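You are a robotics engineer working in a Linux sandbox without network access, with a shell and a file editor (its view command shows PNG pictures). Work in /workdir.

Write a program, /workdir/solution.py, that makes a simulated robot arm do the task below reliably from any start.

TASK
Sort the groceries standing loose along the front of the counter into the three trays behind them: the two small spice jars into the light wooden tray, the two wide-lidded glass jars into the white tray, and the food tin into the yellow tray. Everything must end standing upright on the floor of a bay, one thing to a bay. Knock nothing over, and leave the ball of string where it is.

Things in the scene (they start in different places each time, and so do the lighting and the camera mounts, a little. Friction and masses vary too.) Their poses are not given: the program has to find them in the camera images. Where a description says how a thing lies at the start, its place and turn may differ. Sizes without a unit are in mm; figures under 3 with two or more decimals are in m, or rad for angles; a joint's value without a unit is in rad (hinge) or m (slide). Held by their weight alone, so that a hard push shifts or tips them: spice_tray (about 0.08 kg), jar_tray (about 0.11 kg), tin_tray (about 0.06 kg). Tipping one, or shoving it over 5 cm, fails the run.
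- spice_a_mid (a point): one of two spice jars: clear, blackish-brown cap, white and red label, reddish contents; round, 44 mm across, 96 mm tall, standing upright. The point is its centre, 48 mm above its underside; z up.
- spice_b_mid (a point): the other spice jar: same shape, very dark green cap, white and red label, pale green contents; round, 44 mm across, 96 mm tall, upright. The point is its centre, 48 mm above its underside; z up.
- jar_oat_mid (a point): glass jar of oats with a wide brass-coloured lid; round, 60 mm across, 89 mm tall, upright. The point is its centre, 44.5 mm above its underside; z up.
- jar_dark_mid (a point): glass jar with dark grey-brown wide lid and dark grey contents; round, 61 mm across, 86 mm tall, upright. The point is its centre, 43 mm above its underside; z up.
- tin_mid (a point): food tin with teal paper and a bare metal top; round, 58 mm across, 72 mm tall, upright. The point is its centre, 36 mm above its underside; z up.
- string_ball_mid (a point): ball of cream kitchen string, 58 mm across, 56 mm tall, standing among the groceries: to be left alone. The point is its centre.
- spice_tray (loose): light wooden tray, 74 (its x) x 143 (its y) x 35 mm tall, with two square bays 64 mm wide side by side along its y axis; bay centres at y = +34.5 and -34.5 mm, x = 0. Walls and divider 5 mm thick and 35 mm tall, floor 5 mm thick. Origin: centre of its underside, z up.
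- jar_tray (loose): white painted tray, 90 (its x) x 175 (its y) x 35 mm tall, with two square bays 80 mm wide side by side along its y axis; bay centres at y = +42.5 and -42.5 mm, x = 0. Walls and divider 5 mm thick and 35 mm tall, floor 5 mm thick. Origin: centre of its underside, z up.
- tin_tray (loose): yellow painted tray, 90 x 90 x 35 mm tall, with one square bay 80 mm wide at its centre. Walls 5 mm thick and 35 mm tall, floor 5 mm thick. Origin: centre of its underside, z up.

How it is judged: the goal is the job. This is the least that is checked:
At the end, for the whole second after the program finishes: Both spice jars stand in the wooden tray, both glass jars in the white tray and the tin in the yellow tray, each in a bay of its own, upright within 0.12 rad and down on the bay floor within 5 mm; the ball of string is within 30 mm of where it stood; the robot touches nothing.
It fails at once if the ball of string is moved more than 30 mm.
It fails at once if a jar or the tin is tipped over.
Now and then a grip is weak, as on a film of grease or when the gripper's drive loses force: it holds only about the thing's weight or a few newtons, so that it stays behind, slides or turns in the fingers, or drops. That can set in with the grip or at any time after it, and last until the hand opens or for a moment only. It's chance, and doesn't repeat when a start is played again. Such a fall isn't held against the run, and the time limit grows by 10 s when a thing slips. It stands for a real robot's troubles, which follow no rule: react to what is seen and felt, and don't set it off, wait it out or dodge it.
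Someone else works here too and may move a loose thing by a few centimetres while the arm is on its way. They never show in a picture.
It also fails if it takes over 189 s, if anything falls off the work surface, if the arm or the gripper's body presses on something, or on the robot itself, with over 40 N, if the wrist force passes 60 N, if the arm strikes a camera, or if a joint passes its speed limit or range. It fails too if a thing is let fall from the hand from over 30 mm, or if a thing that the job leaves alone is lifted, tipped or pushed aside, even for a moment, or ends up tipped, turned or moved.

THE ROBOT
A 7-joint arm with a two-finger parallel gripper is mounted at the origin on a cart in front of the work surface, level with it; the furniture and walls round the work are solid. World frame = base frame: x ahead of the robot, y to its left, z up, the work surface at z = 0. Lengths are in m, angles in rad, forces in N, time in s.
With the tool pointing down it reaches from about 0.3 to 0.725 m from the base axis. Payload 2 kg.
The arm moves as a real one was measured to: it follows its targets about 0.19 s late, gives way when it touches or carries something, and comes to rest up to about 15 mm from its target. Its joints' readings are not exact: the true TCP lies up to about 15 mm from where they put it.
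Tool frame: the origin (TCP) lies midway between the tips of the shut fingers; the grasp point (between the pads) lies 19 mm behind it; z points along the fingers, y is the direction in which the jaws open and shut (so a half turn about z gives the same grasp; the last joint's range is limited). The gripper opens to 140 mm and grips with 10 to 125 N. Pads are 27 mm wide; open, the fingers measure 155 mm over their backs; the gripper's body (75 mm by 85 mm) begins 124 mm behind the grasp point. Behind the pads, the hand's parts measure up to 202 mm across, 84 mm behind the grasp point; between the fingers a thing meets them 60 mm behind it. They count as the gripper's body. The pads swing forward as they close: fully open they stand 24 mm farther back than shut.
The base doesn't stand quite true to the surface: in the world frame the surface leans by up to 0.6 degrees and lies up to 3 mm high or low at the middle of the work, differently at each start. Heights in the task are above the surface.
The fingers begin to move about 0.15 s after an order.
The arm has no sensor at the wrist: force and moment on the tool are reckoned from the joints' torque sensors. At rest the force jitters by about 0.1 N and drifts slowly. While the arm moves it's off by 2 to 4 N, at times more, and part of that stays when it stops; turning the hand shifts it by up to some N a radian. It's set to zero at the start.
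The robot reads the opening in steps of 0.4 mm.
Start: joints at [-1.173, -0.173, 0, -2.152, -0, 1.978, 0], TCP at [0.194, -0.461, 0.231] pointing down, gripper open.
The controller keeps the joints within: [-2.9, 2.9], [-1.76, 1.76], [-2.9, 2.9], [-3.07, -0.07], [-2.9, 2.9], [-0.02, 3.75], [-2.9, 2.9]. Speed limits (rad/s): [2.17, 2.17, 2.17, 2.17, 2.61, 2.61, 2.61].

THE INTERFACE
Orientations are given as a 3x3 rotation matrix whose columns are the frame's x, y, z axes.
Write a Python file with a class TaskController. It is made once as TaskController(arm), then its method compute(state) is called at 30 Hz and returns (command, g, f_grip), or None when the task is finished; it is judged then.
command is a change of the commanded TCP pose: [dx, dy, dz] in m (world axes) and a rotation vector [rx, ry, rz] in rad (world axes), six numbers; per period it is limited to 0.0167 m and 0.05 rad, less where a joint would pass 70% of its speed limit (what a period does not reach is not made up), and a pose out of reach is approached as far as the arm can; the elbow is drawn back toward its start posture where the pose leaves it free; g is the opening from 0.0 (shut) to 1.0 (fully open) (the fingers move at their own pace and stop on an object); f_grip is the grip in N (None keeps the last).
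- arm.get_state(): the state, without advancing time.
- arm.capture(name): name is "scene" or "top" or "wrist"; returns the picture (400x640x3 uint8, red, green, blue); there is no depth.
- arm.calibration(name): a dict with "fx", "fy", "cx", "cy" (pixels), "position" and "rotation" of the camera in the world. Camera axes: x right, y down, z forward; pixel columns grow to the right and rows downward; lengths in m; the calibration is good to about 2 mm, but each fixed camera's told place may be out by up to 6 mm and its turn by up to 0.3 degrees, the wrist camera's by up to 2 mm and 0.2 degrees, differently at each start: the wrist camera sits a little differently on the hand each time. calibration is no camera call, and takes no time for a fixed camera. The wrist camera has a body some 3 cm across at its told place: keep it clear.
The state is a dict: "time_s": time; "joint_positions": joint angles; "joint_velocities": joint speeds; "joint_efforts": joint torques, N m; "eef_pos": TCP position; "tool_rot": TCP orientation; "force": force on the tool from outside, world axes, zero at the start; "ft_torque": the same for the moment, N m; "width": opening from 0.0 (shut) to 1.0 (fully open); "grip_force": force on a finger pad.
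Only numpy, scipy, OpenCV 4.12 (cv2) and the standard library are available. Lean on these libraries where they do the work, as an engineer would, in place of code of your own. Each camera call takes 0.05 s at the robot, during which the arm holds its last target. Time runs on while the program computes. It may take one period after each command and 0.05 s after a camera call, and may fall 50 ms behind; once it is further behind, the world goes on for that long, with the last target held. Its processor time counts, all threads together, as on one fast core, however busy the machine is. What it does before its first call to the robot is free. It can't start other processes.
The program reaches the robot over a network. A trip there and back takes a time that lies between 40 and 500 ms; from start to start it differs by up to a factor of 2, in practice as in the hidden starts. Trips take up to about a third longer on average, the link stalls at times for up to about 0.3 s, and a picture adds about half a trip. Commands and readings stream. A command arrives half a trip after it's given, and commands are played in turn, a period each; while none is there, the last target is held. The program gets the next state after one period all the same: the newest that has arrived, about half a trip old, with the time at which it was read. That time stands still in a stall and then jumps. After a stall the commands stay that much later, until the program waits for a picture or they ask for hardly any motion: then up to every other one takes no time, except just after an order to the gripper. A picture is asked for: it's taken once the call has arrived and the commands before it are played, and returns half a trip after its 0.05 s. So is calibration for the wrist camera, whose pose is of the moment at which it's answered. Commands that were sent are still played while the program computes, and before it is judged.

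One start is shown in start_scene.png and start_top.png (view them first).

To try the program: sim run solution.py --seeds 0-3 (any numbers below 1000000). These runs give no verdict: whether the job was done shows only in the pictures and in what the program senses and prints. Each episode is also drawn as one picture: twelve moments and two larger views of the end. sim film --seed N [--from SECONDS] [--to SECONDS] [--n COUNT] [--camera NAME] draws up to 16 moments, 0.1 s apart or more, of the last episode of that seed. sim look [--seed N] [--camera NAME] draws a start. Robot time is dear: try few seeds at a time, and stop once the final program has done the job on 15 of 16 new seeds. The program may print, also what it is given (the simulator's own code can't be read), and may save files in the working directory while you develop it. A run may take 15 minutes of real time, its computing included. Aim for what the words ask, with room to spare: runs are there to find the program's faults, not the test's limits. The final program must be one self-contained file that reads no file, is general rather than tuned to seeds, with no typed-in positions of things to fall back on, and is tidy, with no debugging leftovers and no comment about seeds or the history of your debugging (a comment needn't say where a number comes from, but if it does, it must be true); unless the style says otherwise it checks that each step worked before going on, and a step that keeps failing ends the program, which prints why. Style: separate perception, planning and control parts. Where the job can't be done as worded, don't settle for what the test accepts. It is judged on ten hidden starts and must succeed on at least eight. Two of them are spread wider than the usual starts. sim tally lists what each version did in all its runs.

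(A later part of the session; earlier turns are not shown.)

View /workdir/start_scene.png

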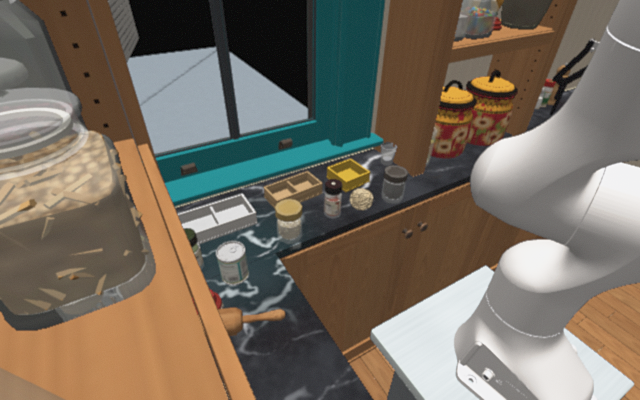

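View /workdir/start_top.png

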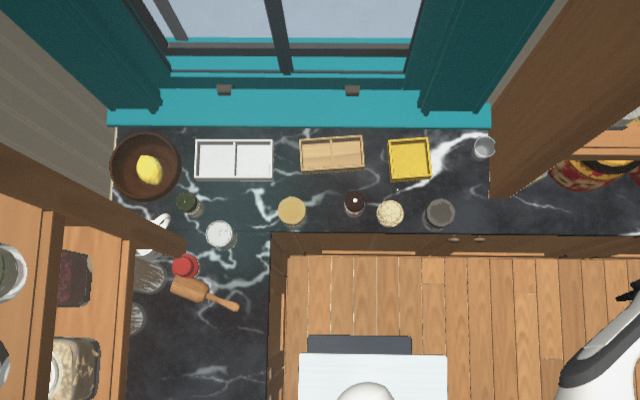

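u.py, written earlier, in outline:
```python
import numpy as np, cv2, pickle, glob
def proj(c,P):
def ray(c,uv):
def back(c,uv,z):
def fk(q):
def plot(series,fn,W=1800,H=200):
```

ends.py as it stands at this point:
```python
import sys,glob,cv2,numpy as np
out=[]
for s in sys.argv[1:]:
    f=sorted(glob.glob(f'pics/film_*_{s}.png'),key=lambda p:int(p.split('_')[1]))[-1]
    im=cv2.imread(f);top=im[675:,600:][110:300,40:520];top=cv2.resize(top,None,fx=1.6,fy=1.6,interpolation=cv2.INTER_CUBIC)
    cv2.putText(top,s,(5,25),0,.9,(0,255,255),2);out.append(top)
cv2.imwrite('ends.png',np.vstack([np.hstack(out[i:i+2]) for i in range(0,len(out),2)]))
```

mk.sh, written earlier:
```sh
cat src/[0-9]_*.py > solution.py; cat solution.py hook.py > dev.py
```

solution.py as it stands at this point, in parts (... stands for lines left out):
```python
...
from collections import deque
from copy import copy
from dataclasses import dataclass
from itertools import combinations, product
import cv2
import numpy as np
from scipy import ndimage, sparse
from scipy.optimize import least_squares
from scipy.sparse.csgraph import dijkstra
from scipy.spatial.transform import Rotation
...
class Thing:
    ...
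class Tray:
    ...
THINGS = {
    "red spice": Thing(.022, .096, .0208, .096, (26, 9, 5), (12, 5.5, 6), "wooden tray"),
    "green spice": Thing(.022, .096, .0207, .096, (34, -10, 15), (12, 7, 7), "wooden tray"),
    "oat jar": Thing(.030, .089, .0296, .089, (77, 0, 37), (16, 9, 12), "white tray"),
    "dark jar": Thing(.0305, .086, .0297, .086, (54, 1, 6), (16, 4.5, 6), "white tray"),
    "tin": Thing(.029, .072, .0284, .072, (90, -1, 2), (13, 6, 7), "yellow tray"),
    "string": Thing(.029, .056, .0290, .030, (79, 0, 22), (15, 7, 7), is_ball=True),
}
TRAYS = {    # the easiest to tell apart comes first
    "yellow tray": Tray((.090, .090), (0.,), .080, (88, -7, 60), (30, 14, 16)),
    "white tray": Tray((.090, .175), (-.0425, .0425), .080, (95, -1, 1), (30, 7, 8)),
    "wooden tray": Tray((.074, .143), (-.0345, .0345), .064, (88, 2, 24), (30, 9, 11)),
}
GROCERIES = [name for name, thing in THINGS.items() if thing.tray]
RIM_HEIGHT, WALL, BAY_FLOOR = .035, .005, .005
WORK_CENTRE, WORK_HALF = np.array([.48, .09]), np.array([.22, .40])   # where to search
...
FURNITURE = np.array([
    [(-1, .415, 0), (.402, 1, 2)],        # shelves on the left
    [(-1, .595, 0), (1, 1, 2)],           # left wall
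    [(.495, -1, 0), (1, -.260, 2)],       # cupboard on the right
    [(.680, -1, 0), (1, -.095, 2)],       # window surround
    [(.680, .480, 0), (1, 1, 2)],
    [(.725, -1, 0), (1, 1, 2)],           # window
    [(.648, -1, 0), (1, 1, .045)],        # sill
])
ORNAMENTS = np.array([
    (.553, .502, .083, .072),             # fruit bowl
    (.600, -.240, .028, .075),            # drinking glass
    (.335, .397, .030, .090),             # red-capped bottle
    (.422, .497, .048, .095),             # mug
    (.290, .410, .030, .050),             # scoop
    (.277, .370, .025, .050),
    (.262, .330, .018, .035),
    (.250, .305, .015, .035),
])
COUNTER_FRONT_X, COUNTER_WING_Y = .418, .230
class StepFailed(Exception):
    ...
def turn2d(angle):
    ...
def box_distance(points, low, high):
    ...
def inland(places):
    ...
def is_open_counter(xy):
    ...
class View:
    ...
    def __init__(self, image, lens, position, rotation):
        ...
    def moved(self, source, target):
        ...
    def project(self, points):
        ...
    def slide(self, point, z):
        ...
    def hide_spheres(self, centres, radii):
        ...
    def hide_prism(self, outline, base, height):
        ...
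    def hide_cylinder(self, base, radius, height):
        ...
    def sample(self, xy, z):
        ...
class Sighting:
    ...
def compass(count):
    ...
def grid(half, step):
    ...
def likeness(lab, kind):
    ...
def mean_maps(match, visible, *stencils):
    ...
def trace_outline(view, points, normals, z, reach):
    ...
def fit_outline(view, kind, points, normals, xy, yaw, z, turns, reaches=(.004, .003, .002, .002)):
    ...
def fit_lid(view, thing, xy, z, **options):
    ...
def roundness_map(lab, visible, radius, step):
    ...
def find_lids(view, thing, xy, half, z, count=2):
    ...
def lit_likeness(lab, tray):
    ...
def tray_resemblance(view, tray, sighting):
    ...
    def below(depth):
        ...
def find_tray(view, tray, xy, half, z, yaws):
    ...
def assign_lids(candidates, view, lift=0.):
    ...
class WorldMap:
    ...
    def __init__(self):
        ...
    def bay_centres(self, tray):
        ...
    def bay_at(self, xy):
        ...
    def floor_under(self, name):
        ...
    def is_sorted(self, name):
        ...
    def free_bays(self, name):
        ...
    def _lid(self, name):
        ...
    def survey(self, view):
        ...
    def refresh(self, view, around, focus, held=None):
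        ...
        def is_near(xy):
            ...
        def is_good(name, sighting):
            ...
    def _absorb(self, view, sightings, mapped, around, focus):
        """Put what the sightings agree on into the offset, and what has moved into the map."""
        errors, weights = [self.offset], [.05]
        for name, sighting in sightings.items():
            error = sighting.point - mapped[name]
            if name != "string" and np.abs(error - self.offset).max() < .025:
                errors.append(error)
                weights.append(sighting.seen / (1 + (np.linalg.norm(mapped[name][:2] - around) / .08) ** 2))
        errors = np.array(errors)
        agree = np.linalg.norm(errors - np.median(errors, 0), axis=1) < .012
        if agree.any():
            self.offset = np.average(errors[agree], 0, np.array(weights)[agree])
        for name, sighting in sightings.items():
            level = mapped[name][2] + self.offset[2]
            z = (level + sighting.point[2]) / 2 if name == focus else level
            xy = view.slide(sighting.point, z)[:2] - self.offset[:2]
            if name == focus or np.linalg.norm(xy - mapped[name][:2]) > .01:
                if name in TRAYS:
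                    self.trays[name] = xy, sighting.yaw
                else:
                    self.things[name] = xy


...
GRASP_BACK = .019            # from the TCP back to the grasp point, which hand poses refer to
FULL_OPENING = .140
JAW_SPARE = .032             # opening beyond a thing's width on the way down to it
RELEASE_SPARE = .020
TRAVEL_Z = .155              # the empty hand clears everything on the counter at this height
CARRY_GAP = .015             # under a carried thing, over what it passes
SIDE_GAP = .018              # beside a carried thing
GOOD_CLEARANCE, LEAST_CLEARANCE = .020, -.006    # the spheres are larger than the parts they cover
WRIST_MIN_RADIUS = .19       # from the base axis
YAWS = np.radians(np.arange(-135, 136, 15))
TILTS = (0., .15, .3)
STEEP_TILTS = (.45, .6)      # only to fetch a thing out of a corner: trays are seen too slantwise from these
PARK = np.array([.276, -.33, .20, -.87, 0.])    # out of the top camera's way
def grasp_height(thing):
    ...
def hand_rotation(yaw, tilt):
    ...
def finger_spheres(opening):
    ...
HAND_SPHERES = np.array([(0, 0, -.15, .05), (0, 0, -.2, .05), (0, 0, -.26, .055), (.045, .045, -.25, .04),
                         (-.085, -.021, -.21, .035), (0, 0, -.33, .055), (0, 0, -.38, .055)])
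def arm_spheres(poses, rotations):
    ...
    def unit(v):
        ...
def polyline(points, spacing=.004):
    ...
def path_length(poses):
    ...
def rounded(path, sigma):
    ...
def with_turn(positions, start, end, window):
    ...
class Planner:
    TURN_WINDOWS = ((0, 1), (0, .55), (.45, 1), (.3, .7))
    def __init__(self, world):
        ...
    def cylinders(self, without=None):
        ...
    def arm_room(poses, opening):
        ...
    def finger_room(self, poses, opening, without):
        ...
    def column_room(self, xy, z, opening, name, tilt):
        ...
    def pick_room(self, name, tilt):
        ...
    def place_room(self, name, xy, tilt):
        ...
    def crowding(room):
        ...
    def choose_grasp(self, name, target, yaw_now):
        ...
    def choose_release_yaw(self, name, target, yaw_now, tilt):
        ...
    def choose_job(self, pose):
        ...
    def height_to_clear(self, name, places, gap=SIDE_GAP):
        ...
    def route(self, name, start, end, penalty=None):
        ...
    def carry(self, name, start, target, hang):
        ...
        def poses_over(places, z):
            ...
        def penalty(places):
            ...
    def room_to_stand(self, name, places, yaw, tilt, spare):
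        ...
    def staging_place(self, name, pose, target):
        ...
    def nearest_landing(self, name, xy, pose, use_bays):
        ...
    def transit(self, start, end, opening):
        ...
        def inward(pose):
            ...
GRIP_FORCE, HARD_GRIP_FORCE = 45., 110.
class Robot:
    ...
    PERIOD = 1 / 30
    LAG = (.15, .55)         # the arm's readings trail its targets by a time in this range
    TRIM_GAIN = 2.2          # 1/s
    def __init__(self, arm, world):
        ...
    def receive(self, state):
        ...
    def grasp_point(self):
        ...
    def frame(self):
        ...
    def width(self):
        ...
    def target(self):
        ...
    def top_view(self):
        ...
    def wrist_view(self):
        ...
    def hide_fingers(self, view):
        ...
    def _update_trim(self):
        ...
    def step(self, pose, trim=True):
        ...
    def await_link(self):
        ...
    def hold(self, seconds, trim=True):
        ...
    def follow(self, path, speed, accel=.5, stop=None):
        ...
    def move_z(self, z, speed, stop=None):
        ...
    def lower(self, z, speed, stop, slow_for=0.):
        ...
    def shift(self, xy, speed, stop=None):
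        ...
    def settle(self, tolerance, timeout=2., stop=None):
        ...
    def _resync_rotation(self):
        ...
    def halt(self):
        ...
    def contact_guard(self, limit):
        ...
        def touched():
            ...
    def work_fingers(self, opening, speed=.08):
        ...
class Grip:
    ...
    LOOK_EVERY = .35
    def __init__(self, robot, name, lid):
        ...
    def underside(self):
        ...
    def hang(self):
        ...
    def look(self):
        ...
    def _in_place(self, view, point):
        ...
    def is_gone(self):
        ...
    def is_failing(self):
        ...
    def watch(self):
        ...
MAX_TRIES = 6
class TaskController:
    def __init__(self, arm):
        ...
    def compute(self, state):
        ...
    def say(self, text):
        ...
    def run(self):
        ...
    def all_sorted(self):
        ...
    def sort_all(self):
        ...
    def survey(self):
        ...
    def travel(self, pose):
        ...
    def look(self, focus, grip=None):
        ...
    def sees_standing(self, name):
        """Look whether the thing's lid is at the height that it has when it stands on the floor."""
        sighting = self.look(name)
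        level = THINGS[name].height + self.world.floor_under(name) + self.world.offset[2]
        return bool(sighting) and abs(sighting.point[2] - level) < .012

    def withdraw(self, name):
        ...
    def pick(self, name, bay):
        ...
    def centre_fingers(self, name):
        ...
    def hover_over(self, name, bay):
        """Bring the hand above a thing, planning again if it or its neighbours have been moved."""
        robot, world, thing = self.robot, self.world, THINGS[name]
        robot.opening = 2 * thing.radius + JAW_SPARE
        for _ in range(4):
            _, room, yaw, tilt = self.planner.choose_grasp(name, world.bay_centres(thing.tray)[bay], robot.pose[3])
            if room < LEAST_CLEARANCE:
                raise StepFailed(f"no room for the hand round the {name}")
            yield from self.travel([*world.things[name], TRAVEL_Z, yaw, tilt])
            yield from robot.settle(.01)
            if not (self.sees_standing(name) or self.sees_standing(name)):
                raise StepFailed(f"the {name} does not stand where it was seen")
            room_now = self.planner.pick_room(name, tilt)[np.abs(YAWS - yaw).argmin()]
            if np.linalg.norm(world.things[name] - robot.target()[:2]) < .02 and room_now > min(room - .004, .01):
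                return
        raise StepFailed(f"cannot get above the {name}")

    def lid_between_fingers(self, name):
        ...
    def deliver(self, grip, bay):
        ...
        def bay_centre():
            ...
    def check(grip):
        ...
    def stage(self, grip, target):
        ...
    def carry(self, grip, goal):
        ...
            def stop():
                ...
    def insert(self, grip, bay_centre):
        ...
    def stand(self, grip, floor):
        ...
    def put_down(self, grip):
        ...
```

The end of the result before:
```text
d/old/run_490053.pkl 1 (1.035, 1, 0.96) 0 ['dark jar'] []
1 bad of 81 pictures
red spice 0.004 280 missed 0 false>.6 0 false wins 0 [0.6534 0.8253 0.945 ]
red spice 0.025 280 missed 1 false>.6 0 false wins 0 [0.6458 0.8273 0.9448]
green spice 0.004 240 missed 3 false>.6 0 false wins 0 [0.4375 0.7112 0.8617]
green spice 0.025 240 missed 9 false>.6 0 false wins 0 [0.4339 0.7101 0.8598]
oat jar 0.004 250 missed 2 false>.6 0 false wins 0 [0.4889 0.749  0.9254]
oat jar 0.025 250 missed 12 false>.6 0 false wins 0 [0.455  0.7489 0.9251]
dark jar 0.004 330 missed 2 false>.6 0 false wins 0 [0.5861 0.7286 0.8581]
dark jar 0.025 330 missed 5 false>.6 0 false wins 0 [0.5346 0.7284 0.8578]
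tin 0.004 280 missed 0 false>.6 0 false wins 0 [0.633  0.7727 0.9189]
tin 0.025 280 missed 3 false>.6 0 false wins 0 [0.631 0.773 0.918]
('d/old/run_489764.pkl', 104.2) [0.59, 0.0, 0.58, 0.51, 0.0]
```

```bash
cd /workdir && cat > t20.py <<'E'
from u import *
import v13,solution,sys
from multiprocessing import Pool
def one(f):
    D=load(f);out=[];im0=[p for p in D['pics'] if p[0]=='top'][0][1]
    for M in (v13,solution):
        w=M.WorldMap();w.survey(M.View(im0,D['top'],D['top']['position'],D['top']['rotation']));ref=w.things['string']
        for L in D['looks']:
            if not any(n in M.TRAYS for n in L[3]) or np.linalg.norm(ref-L[1][:2])>.22: continue
            _,im,st=min(D['pics'],key=lambda p:abs(p[2]['time_s']-L[0]));R=st['tool_rot'];g=st['eef_pos']-.019*R[:,2]
            v=M.View(im,D['lens'],st['eef_pos']+R@D['mount'][0],R@D['mount'][1]);fs=M.finger_spheres(st['width']*.14);v.hide_spheres(g+fs[:,:3]@R.T,fs[:,3])
            s=[s for s in M.find_lids(v,M.THINGS['string'],ref+L[2][:2],.06,.03+L[2][2]) if s.score>.6 and s.seen>.6]
            if s: out.append((M is solution,*(v.slide(s[0].point,.03+L[2][2])[:2]-ref-L[2][:2]),s[0].point[2]-.03-L[2][2],s[0].score))
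    return out
A=np.array(sum(Pool(4).map(one,glob.glob('d/run*.pkl')+glob.glob('d/old/run*.pkl')),[]))
for k in (0,1):
    a=A[A[:,0]==k];print(k,len(a),a.mean(0),a.std(0),np.percentile(np.hypot(a[:,1],a[:,2]),[50,90,99,100]))
E
OMP_NUM_THREADS=1 python3 t20.py
```

```text
0 173 [ 0.      0.0009 -0.0021  0.0068  0.7841] [0.     0.0031 0.0036 0.0048 0.0985] [0.0032 0.0081 0.0146 0.0181]
1 212 [ 1.      0.0013 -0.0021  0.0035  0.8683] [0.     0.0026 0.0027 0.0037 0.0718] [0.003  0.0066 0.0136 0.0178]
```

```bash
cd /workdir && sed -i "s|            if s: out.append|            if s and M is solution and np.linalg.norm(v.slide(s[0].point,.03+L[2][2])[:2]-ref-L[2][:2])>.008: print(f,round(L[0],1),L[1],L[2],v.slide(s[0].point,.03+L[2][2])[:2]-ref-L[2][:2],round(s[0].point[2],3),round(s[0].score,2),round(s[0].seen,2),list(L[3]))\n            if s: out.append|" t20.py; OMP_NUM_THREADS=1 python3 t20.py
```

```text
d/old/run_490326.pkl 92.0 [0.488  0.0505 0.1572 0.5236 0.    ] [-0.0075 -0.0216  0.0056] [0.0089 0.0057] 0.039 0.93 0.68 ['tin', 'string', 'wooden tray', 'white tray']
d/old/run_490326.pkl 99.4 [0.4896 0.0453 0.0727 0.5236 0.    ] [-0.0079 -0.0183  0.0076] [0.0084 0.0049] 0.034 0.88 0.9 ['string', 'wooden tray']
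d/old/run_490326.pkl 103.2 [0.4899 0.0458 0.0703 0.5236 0.    ] [-0.0082 -0.0188  0.0067] [0.0084 0.0044] 0.033 0.91 0.85 ['string', 'wooden tray']
d/old/run_490326.pkl 107.3 [0.4896 0.0484 0.1561 0.5236 0.    ] [-0.0079 -0.0214  0.0056] [0.0093 0.0055] 0.04 0.9 0.68 ['tin', 'string', 'wooden tray', 'white tray']
d/old/run_490326.pkl 114.9 [0.4932 0.0455 0.073  0.5236 0.    ] [-0.0084 -0.018   0.0076] [0.0088 0.0045] 0.035 0.9 0.93 ['string', 'wooden tray']
d/old/run_490326.pkl 120.9 [0.496  0.0523 0.1572 0.5236 0.    ] [-0.0112 -0.0249  0.0054] [0.0125 0.0089] 0.039 0.91 0.73 ['tin', 'string', 'wooden tray', 'white tray']
d/old/run_490326.pkl 142.4 [0.4977 0.0402 0.0721 0.5236 0.    ] [-0.0116 -0.0208  0.0074] [0.0122 0.0068] 0.034 0.91 1.0 ['string', 'wooden tray']
d/old/run_490326.pkl 148.4 [0.4997 0.0455 0.1572 0.5236 0.    ] [-0.0136 -0.0261  0.0052] [0.0148 0.0099] 0.04 0.91 0.73 ['tin', 'string', 'wooden tray', 'white tray']
d/old/run_490002.pkl 55.6 [0.5714 0.1186 0.118  1.309  0.    ] [ 0.007  -0.0101  0.005 ] [ 0.0049 -0.0083] 0.043 0.99 0.65 ['tin', 'string', 'white tray', 'yellow tray']
d/old/run_490002.pkl 57.4 [0.5655 0.1156 0.1095 1.309  0.    ] [ 0.007  -0.009   0.0043] [ 0.0054 -0.0084] 0.042 0.92 0.7 ['tin', 'string', 'white tray', 'yellow tray']
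d/old/run_490002.pkl 58.0 [0.5658 0.116  0.1087 1.309  0.    ] [ 0.0077 -0.0087  0.0044] [ 0.0055 -0.0085] 0.042 0.94 0.67 ['tin', 'string', 'white tray', 'yellow tray']
d/old/run_490002.pkl 63.1 [0.5667 0.1178 0.1573 1.309  0.    ] [ 0.0076 -0.0101  0.0021] [ 0.0043 -0.0091] 0.042 0.9 0.8 ['oat jar', 'tin', 'string', 'white tray', 'yellow tray']
d/old/run_490353.pkl 39.1 [ 0.5706  0.0695  0.1154 -1.309   0.15  ] [ 0.0042 -0.0025  0.0008] [ 0.0035 -0.0078] 0.011 0.65 0.62 ['red spice', 'dark jar', 'tin', 'string', 'wooden tray', 'yellow tray']
d/old/run_490353.pkl 99.5 [ 0.4853 -0.0955  0.1386  0.9173  0.15  ] [-0.0028 -0.0028  0.0057] [ 0.0007 -0.0083] 0.036 0.97 0.73 ['string', 'white tray']
0 173 [ 0.      0.0009 -0.0021  0.0068  0.7841] [0.     0.0031 0.0036 0.0048 0.0985] [0.0032 0.0081 0.0146 0.0181]
1 212 [ 1.      0.0013 -0.0021  0.0035  0.8683] [0.     0.0026 0.0027 0.0037 0.0718] [0.003  0.0066 0.0136 0.0178]
```

```bash
cd /workdir && python3 - <<'E'
def sub(f,a,b):
    s=open(f).read();assert s.count(a)==1,(f,a);open(f,'w').write(s.replace(a,b))
M='src/2_map.py'
sub(M,'''            if name != "string" and np.abs(error - self.offset).max() < .025:
                errors.append(error)
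                weights.append(sighting.seen / (1 + (np.linalg.norm(mapped[name][:2] - around) / .08) ** 2))
''','''            if np.abs(error - self.offset).max() < .025:
                trust = sighting.seen * (.15 if name == "string" else 1.)
                errors.append(error)
                weights.append(trust / (1 + (np.linalg.norm(mapped[name][:2] - around) / .08) ** 2))
''')
E
sh mk.sh; export OMP_NUM_THREADS=1; python3 t7.py d/run*.pkl d/old/run*.pkl 2>&1 | tail -90; awk 'length>120{print FILENAME": "FNR}' solution.py
```

```text
d/old/run_489191.pkl 53.475 tin False [ 9. -9.] 0.98 0.63
d/old/run_489191.pkl 76.9083 grip red spice [-0.9 -1.6  7.1] 0 5
d/old/run_489268.pkl 104.0667 string False [  7. -13.] 0.73 1.0
d/old/run_489764.pkl 104.225 dark jar dz [np.float64(-6.422116742165397), np.float64(0.6238313913345337), np.float64(1.0)]
d/old/run_489977.pkl 96.9833 string False [-3. 10.] 0.87 1.0
d/old/run_489977.pkl 102.1333 string False [-8.  9.] 0.64 1.0
d/old/run_489977.pkl 103.5083 string False [-7.  9.] 0.64 1.0
d/old/run_489977.pkl 108.3167 string False [-8.  9.] 0.61 1.0
d/old/run_490326.pkl 58.9417 string False [4. 9.] 0.89 1.0
d/old/run_490326.pkl 29.6583 grip oat jar [0.3 0.3 3.5] 0 6
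d/old/run_490569.pkl 54.6667 string False [ -3. -11.] 0.89 1.0
d/old/run_490569.pkl 55.775 string False [ -3. -12.] 0.93 1.0
d/old/run_490621.pkl 69.4583 grip red spice [ 0.2 -0.5 -6.4] 0 109
dark jar 66 dz -0.2 sd 1.1 score [0.6238 0.7991 0.8603] seen 1.0
green spice 48 dz -0.3 sd 0.9 score [0.6822 0.747  0.8679] seen 0.9
hold dark jar 26 dz 1.7 sd 1.3 score [0.7139 0.858  0.9129] seen 1.0
hold green spice 26 dz 1.9 sd 1.4 score [0.8055 0.8443 0.8928] seen 1.0
hold oat jar 26 dz 2.4 sd 1.9 score [0.7291 0.8139 0.8884] seen 1.0
hold red spice 28 dz 2.0 sd 1.3 score [0.7763 0.8632 0.9734] seen 1.0
hold tin 29 dz 3.0 sd 1.2 score [0.7932 0.8588 0.938 ] seen 1.0
oat jar 50 dz -0.4 sd 0.8 score [0.7111 0.8147 0.948 ] seen 1.0
red spice 56 dz -0.4 sd 0.8 score [0.6597 0.8743 0.951 ] seen 1.0
tin 56 dz 0.7 sd 0.7 score [0.7621 0.8587 0.9536] seen 1.0
white tray 96 dz 0.9 sd 1.2 score [0.7279 0.8727 0.9495] seen 0.28225806451612906
wooden tray 102 dz 0.7 sd 1.1 score [0.6541 0.7601 0.8776] seen 0.33
yellow tray 53 dz 0.6 sd 1.0 score [0.8831 0.9009 0.9174] seen 0.4875
```

```bash
cd /workdir && python3 - <<'E'
def sub(f,a,b):
    s=open(f).read();assert s.count(a)==1,(f,a);open(f,'w').write(s.replace(a,b))
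J='src/6_job.py'
sub(J,"        sighting = self.look(name)\n","        sighting = self.look(name) or self.look(name)\n")
sub(J,"            if not (self.sees_standing(name) or self.sees_standing(name)):","            if not self.sees_standing(name):")
E
sh mk.sh; md5sum solution.py; sim run solution.py --seeds 210 2>&1 | tail -14; sim run solution.py --seeds 215 2>&1 | tail -14; python3 ends.py 210 215
```

View /workdir/ends.png

```text
ab64de566df5201c9361190aa7cff299  solution.py
seed 210: ran (113.77 s, 8.72 s of it while the program computed)
  peaks (forces smoothed over 0.04 s; joint_speed as a share of its limit): {'wrist_N': 5.49, 'joint_speed': 0.56}; upsets: ['spice_a was moved 23 mm at 4.0 s']
  printed:
      18.7 s  the red spice stands in the wooden tray
      40.9 s  the tin stands in the yellow tray
      58.9 s  the oat jar stands in the white tray
      79.9 s  the green spice stands in the wooden tray
     106.5 s  the dark jar stands in the white tray
     110.9 s  done: all five stand in their bays
seed 210 drawn, picture: /workdir/pics/film_65_210.png
1 run
seed 215: ran (110.18 s, 8.07 s of it while the program computed)
  peaks (forces smoothed over 0.04 s; joint_speed as a share of its limit): {'wrist_N': 5.18, 'joint_speed': 0.38}; upsets: ['spice_a was moved 25 mm at 36.9 s']
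  printed:
      18.9 s  the oat jar stands in the white tray
      35.1 s  the dark jar stands in the white tray
      51.1 s  the tin stands in the yellow tray
      70.6 s  the green spice stands in the wooden tray
      83.6 s  the red spice is out of its corner
     102.8 s  the red spice stands in the wooden tray
     107.4 s  done: all five stand in their bays
seed 215 drawn, picture: /workdir/pics/film_66_215.png
1 run
```

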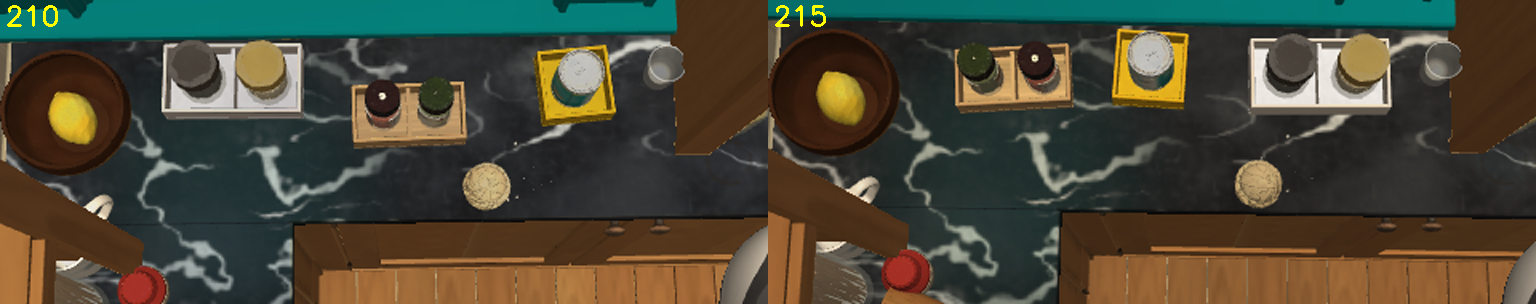

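```bash
cd /workdir && sim run solution.py --seeds 300-307 2>&1 | grep -v "stands in the\|drawn" | tee r300.txt; python3 ends.py 300 301 302 303 304 305 306 307
```

View /workdir/ends.png

```text
seed 300: ran (6.44 s, 4.45 s of it while the program computed)
  peaks (forces smoothed over 0.04 s; joint_speed as a share of its limit): {'wrist_N': 0.05, 'joint_speed': 0.0}
  printed:
       3.6 s  giving up: cannot find standing: red spice
seed 301: ran (95.63 s, 18.78 s of it while the program computed)
  peaks (forces smoothed over 0.04 s; joint_speed as a share of its limit): {'wrist_N': 4.12, 'joint_speed': 0.38}; upsets: ['spice_a was moved 23 mm at 4.0 s']
  printed:
       9.4 s  the grip on the green spice is weak: gripping again
      46.5 s  the red spice does not stand where it was seen
      55.0 s  the red spice does not stand where it was seen
      63.5 s  the red spice does not stand where it was seen
      71.9 s  the red spice does not stand where it was seen
      80.5 s  the red spice does not stand where it was seen
      88.9 s  the red spice does not stand where it was seen
      92.7 s  giving up: 6 tries did not get the red spice into its tray
seed 302: ran (108.22 s, 8.13 s of it while the program computed)
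  peaks (forces smoothed over 0.04 s; joint_speed as a share of its limit): {'wrist_N': 6.47, 'joint_speed': 0.38}; upsets: ['spice_a was moved 35 mm at 3.9 s']
  printed:
      10.3 s  the grip on the red spice is weak: gripping again
      12.7 s  the grip on the red spice is weak: gripping again
     105.5 s  done: all five stand in their bays
seed 303: ran (106.67 s, 8.73 s of it while the program computed)
  peaks (forces smoothed over 0.04 s; joint_speed as a share of its limit): {'wrist_N': 5.13, 'joint_speed': 0.41}
  printed:
     103.8 s  done: all five stand in their bays
seed 304: ran (112.53 s, 8.37 s of it while the program computed)
  peaks (forces smoothed over 0.04 s; joint_speed as a share of its limit): {'wrist_N': 4.37, 'joint_speed': 0.47}
  printed:
      10.1 s  the grip on the green spice is weak: gripping again
     109.8 s  done: all five stand in their bays
seed 305: ran (127.07 s, 9.16 s of it while the program computed)
  peaks (forces smoothed over 0.04 s; joint_speed as a share of its limit): {'wrist_N': 6.31, 'joint_speed': 0.62}; upsets: ['spice_a was moved 32 mm at 3.9 s']
  printed:
      94.2 s  the dark jar is out of its corner
     124.2 s  done: all five stand in their bays
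seed 306: ran (98.95 s, 8.19 s of it while the program computed)
  peaks (forces smoothed over 0.04 s; joint_speed as a share of its limit): {'wrist_N': 6.13, 'joint_speed': 0.4}; upsets: ['spice_a was moved 31 mm at 19.8 s']
  printed:
      96.1 s  done: all five stand in their bays
seed 307: ran (117.71 s, 9.68 s of it while the program computed)
  peaks (forces smoothed over 0.04 s; joint_speed as a share of its limit): {'wrist_N': 6.32, 'joint_speed': 0.67}
  printed:
      86.0 s  the red spice is out of its corner
     114.9 s  done: all five stand in their bays
8 run
Traceback (most recent call last):
  File "/workdir/ends.py", line 4, in <module>
    f=sorted(glob.glob(f'pics/film_*_{s}.png'),key=lambda p:int(p.split('_')[1]))[-1]
      ~~~~~~~~~~~~~~~~~~~~~~~~~~~~~~~~~~~~~~~~~~~~~~~~~~~~~~~~~~~~~~~~~~~~~~~~~~~^^^^
IndexError: list index out of range
```

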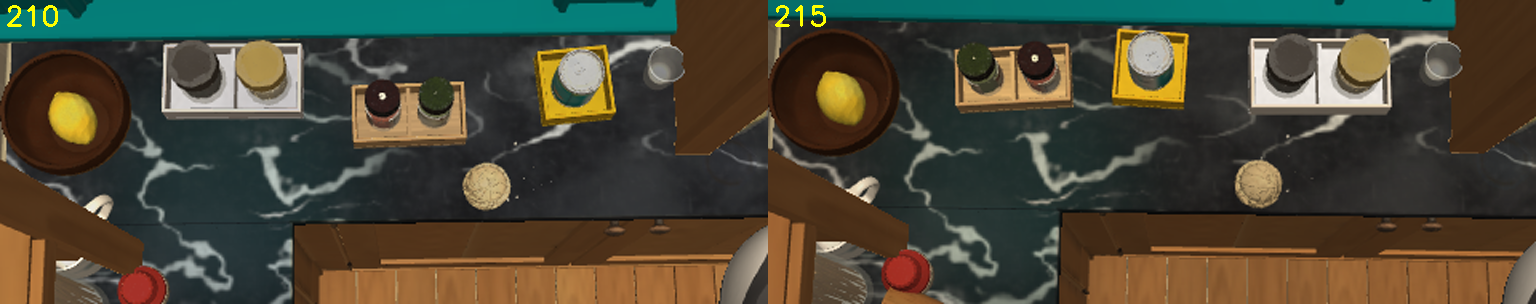

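```bash
cd /workdir && ls pics | grep "_30[0-7]"; cat dev.py > dev2.py && cat >> dev2.py <<'E'
MAX_TRIES=1
E
sim run dev2.py --seeds 300-301 2>&1 | tail -22; history | tail -1; ls *.py; grep -l tops.pkl *.py
```

```text
film_74_301.png
film_74_302.png
film_74_303.png
film_74_304.png
film_74_305.png
film_74_306.png
film_74_307.png
seed 300: ran (6.49 s, 4.46 s of it while the program computed)
  peaks (forces smoothed over 0.04 s; joint_speed as a share of its limit): {'wrist_N': 0.05, 'joint_speed': 0.0}
  printed:
       3.7 s  giving up: cannot find standing: red spice
    [dev] log /workdir/d/run_491134.pkl qd (np.float64(0.002622550640445064), 0.05)
seed 301: ran (54.08 s, 7.46 s of it while the program computed)
  peaks (forces smoothed over 0.04 s; joint_speed as a share of its limit): {'wrist_N': 4.6, 'joint_speed': 0.38}; upsets: ['spice_a was moved 23 mm at 4.0 s']
  printed:
       9.4 s  the grip on the green spice is weak: gripping again
      45.1 s  the dark jar stands in the white tray
      47.3 s  the red spice does not stand where it was seen
      51.1 s  giving up: 1 tries did not get the red spice into its tray
    [dev] log /workdir/d/run_490184.pkl qd (np.float64(0.9141776458433777), 23.575)
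seed 301 drawn, picture: /workdir/pics/film_76_301.png
2 run
an.py
chk.py
dev.py
dev2.py
ends.py
fit.py
fit2.py
fit3.py
fit4.py
hook.py
inject.py
perc.py
probe.py
probe2.py
reg.py
solution.py
t1.py
t10.py
t11.py
t12.py
t13.py
t14.py
t15.py
t16.py
t17.py
t18.py
t19.py
t2.py
t20.py
t3.py
t4.py
t5.py
t6.py
t7.py
t8.py
t9.py
u.py
v13.py
reg.py
t1.py
t14.py
t17.py
t18.py
t19.py
t2.py
```

```bash
cd /workdir && cat reg.py; cat > t21.py <<'E'
from u import *
from solution import *
ims=[]
for f in ('d/run_491134.pkl','d/run_490184.pkl'):
    D=load(f);T=[p for p in D['pics'] if p[0]=='top'];im=T[-1][1];v=View(im,D['top'],D['top']['position'],D['top']['rotation'])
    w=WorldMap();print(w.survey(View(im,D['top'],D['top']['position'],D['top']['rotation'])),w.things)
    for s in find_lids(v,THINGS['red spice'],WORK_CENTRE,WORK_HALF,.096,6): print('   ',s,v.slide(s.point,.096),is_open_counter(v.slide(s.point,.096)[:2]))
    ims.append(cv2.resize(im[90:330,40:560],None,fx=2.5,fy=2.5))
L=[l for l in D['looks'] if l[0]>46][0];_,im,st=min(D['pics'],key=lambda p:abs(p[2]['time_s']-L[0]));R=st['tool_rot']
v=View(im,D['lens'],st['eef_pos']+R@D['mount'][0],R@D['mount'][1]);print(L[1],L[2],L[4]['red spice'])
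for s in find_lids(v,THINGS['red spice'],L[4]['red spice']+L[2][:2],.06,.096): print(s)
ims.append(np.hstack([im,np.zeros((400,660,3),'u1')]))
cv2.imwrite('m.png',np.vstack(ims)[...,::-1])
E
python3 t21.py
```

View /workdir/m.png

```text
from u import *
D=pickle.load(open(glob.glob('d/probe*')[0],'rb'));ref,c=D['top']
sift=cv2.SIFT_create();m=np.zeros((400,640),np.uint8);m[70:400,90:540]=255
g=lambda i:cv2.equalizeHist(cv2.cvtColor(i,cv2.COLOR_RGB2GRAY))
k0,d0=sift.detectAndCompute(g(ref),m);out=[]
for i in list(range(1,7))+list(range(9,39)):
    im=cv2.imread(f'pics/look_{i}.png')[...,::-1].copy();k,d=sift.detectAndCompute(g(im),None)
    M=[a for a,b in cv2.BFMatcher().knnMatch(d,d0,k=2) if a.distance<.75*b.distance]
    H,inl=cv2.findHomography(np.float32([k[a.queryIdx].pt for a in M]),np.float32([k0[a.trainIdx].pt for a in M]),cv2.RANSAC,1.5)
    out.append(cv2.warpPerspective(im,H,(640,400),flags=cv2.INTER_CUBIC))
pickle.dump((out,c),open('d/tops.pkl','wb'))
C=[o[110:300,110:510,::-1] for o in out]
cv2.imwrite('m.png',np.vstack([np.hstack(C[k:k+4]) for k in range(0,36,4)]))
['red spice'] {'green spice': array([ 0.4591, -0.0552]), 'oat jar': array([0.4006, 0.3049]), 'dark jar': array([0.4834, 0.3671]), 'tin': array([0.4498, 0.1815]), 'string': array([ 0.4732, -0.1582])}
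    Sighting(point=array([0.4598, 0.3449, 0.1929]), yaw=np.float64(0.0), score=np.float64(0.275130293232678), seen=np.float64(1.0)) [0.4812 0.3652 0.096 ] True
    Sighting(point=array([0.4254, 0.0593, 0.2285]), yaw=np.float64(0.0), score=np.float64(0.2700544732909464), seen=np.float64(1.0)) [0.4517 0.0549 0.096 ] True
    Sighting(point=array([ 0.4345, -0.0683,  0.2812]), yaw=np.float64(0.0), score=np.float64(0.16560671065311627), seen=np.float64(1.0)) [ 0.4745 -0.0963  0.096 ] True
    Sighting(point=array([ 0.2668,  0.5145, -0.0342]), yaw=np.float64(0.0), score=np.float64(0.16031342764940582), seen=np.float64(1.0)) [0.2604 0.476  0.096 ] False
    Sighting(point=array([0.5209, 0.4406, 0.0743]), yaw=np.float64(0.0), score=np.float64(0.1484437094757851), seen=np.float64(1.0)) [0.5155 0.4349 0.096 ] False
    Sighting(point=array([ 0.6117,  0.503 , -0.0349]), yaw=np.float64(0.0), score=np.float64(0.12441062273768289), seen=np.float64(1.0)) [0.5733 0.4653 0.096 ] False
[] {'red spice': array([0.4832, 0.066 ]), 'green spice': array([ 0.5754, -0.1445]), 'oat jar': array([0.4512, 0.3448]), 'dark jar': array([0.5832, 0.1275]), 'tin': array([0.3644, 0.2921]), 'string': array([ 0.4498, -0.0371])}
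    Sighting(point=array([0.465 , 0.0674, 0.1841]), yaw=np.float64(0.0), score=np.float64(0.665805729230245), seen=np.float64(1.0)) [0.4832 0.066  0.096 ] True
    Sighting(point=array([0.5466, 0.1243, 0.2163]), yaw=np.float64(0.0), score=np.float64(0.325973074410777), seen=np.float64(1.0)) [0.5806 0.1282 0.096 ] True
    Sighting(point=array([0.4949, 0.118 , 0.3505]), yaw=np.float64(0.0), score=np.float64(0.22003953220384745), seen=np.float64(1.0)) [0.5634 0.1258 0.096 ] True
    Sighting(point=array([0.5718, 0.4552, 0.0934]), yaw=np.float64(0.0), score=np.float64(0.20103655963882164), seen=np.float64(1.0)) [0.5711 0.4544 0.096 ] False
    Sighting(point=array([0.5124, 0.4161, 0.1357]), yaw=np.float64(0.0), score=np.float64(0.1444270086581767), seen=np.float64(1.0)) [0.5217 0.4267 0.096 ] False
[ 0.4854  0.0651  0.1563 -0.7854  0.    ] [ 0.0088 -0.0029 -0.0012] [0.4831 0.0659]
Sighting(point=array([0.486 , 0.0722, 0.1221]), yaw=np.float64(0.0), score=np.float64(0.3450808141865976), seen=np.float64(1.0))
Sighting(point=array([0.4523, 0.0404, 0.1191]), yaw=np.float64(0.0), score=np.float64(0.24094268444710162), seen=np.float64(1.0))
```

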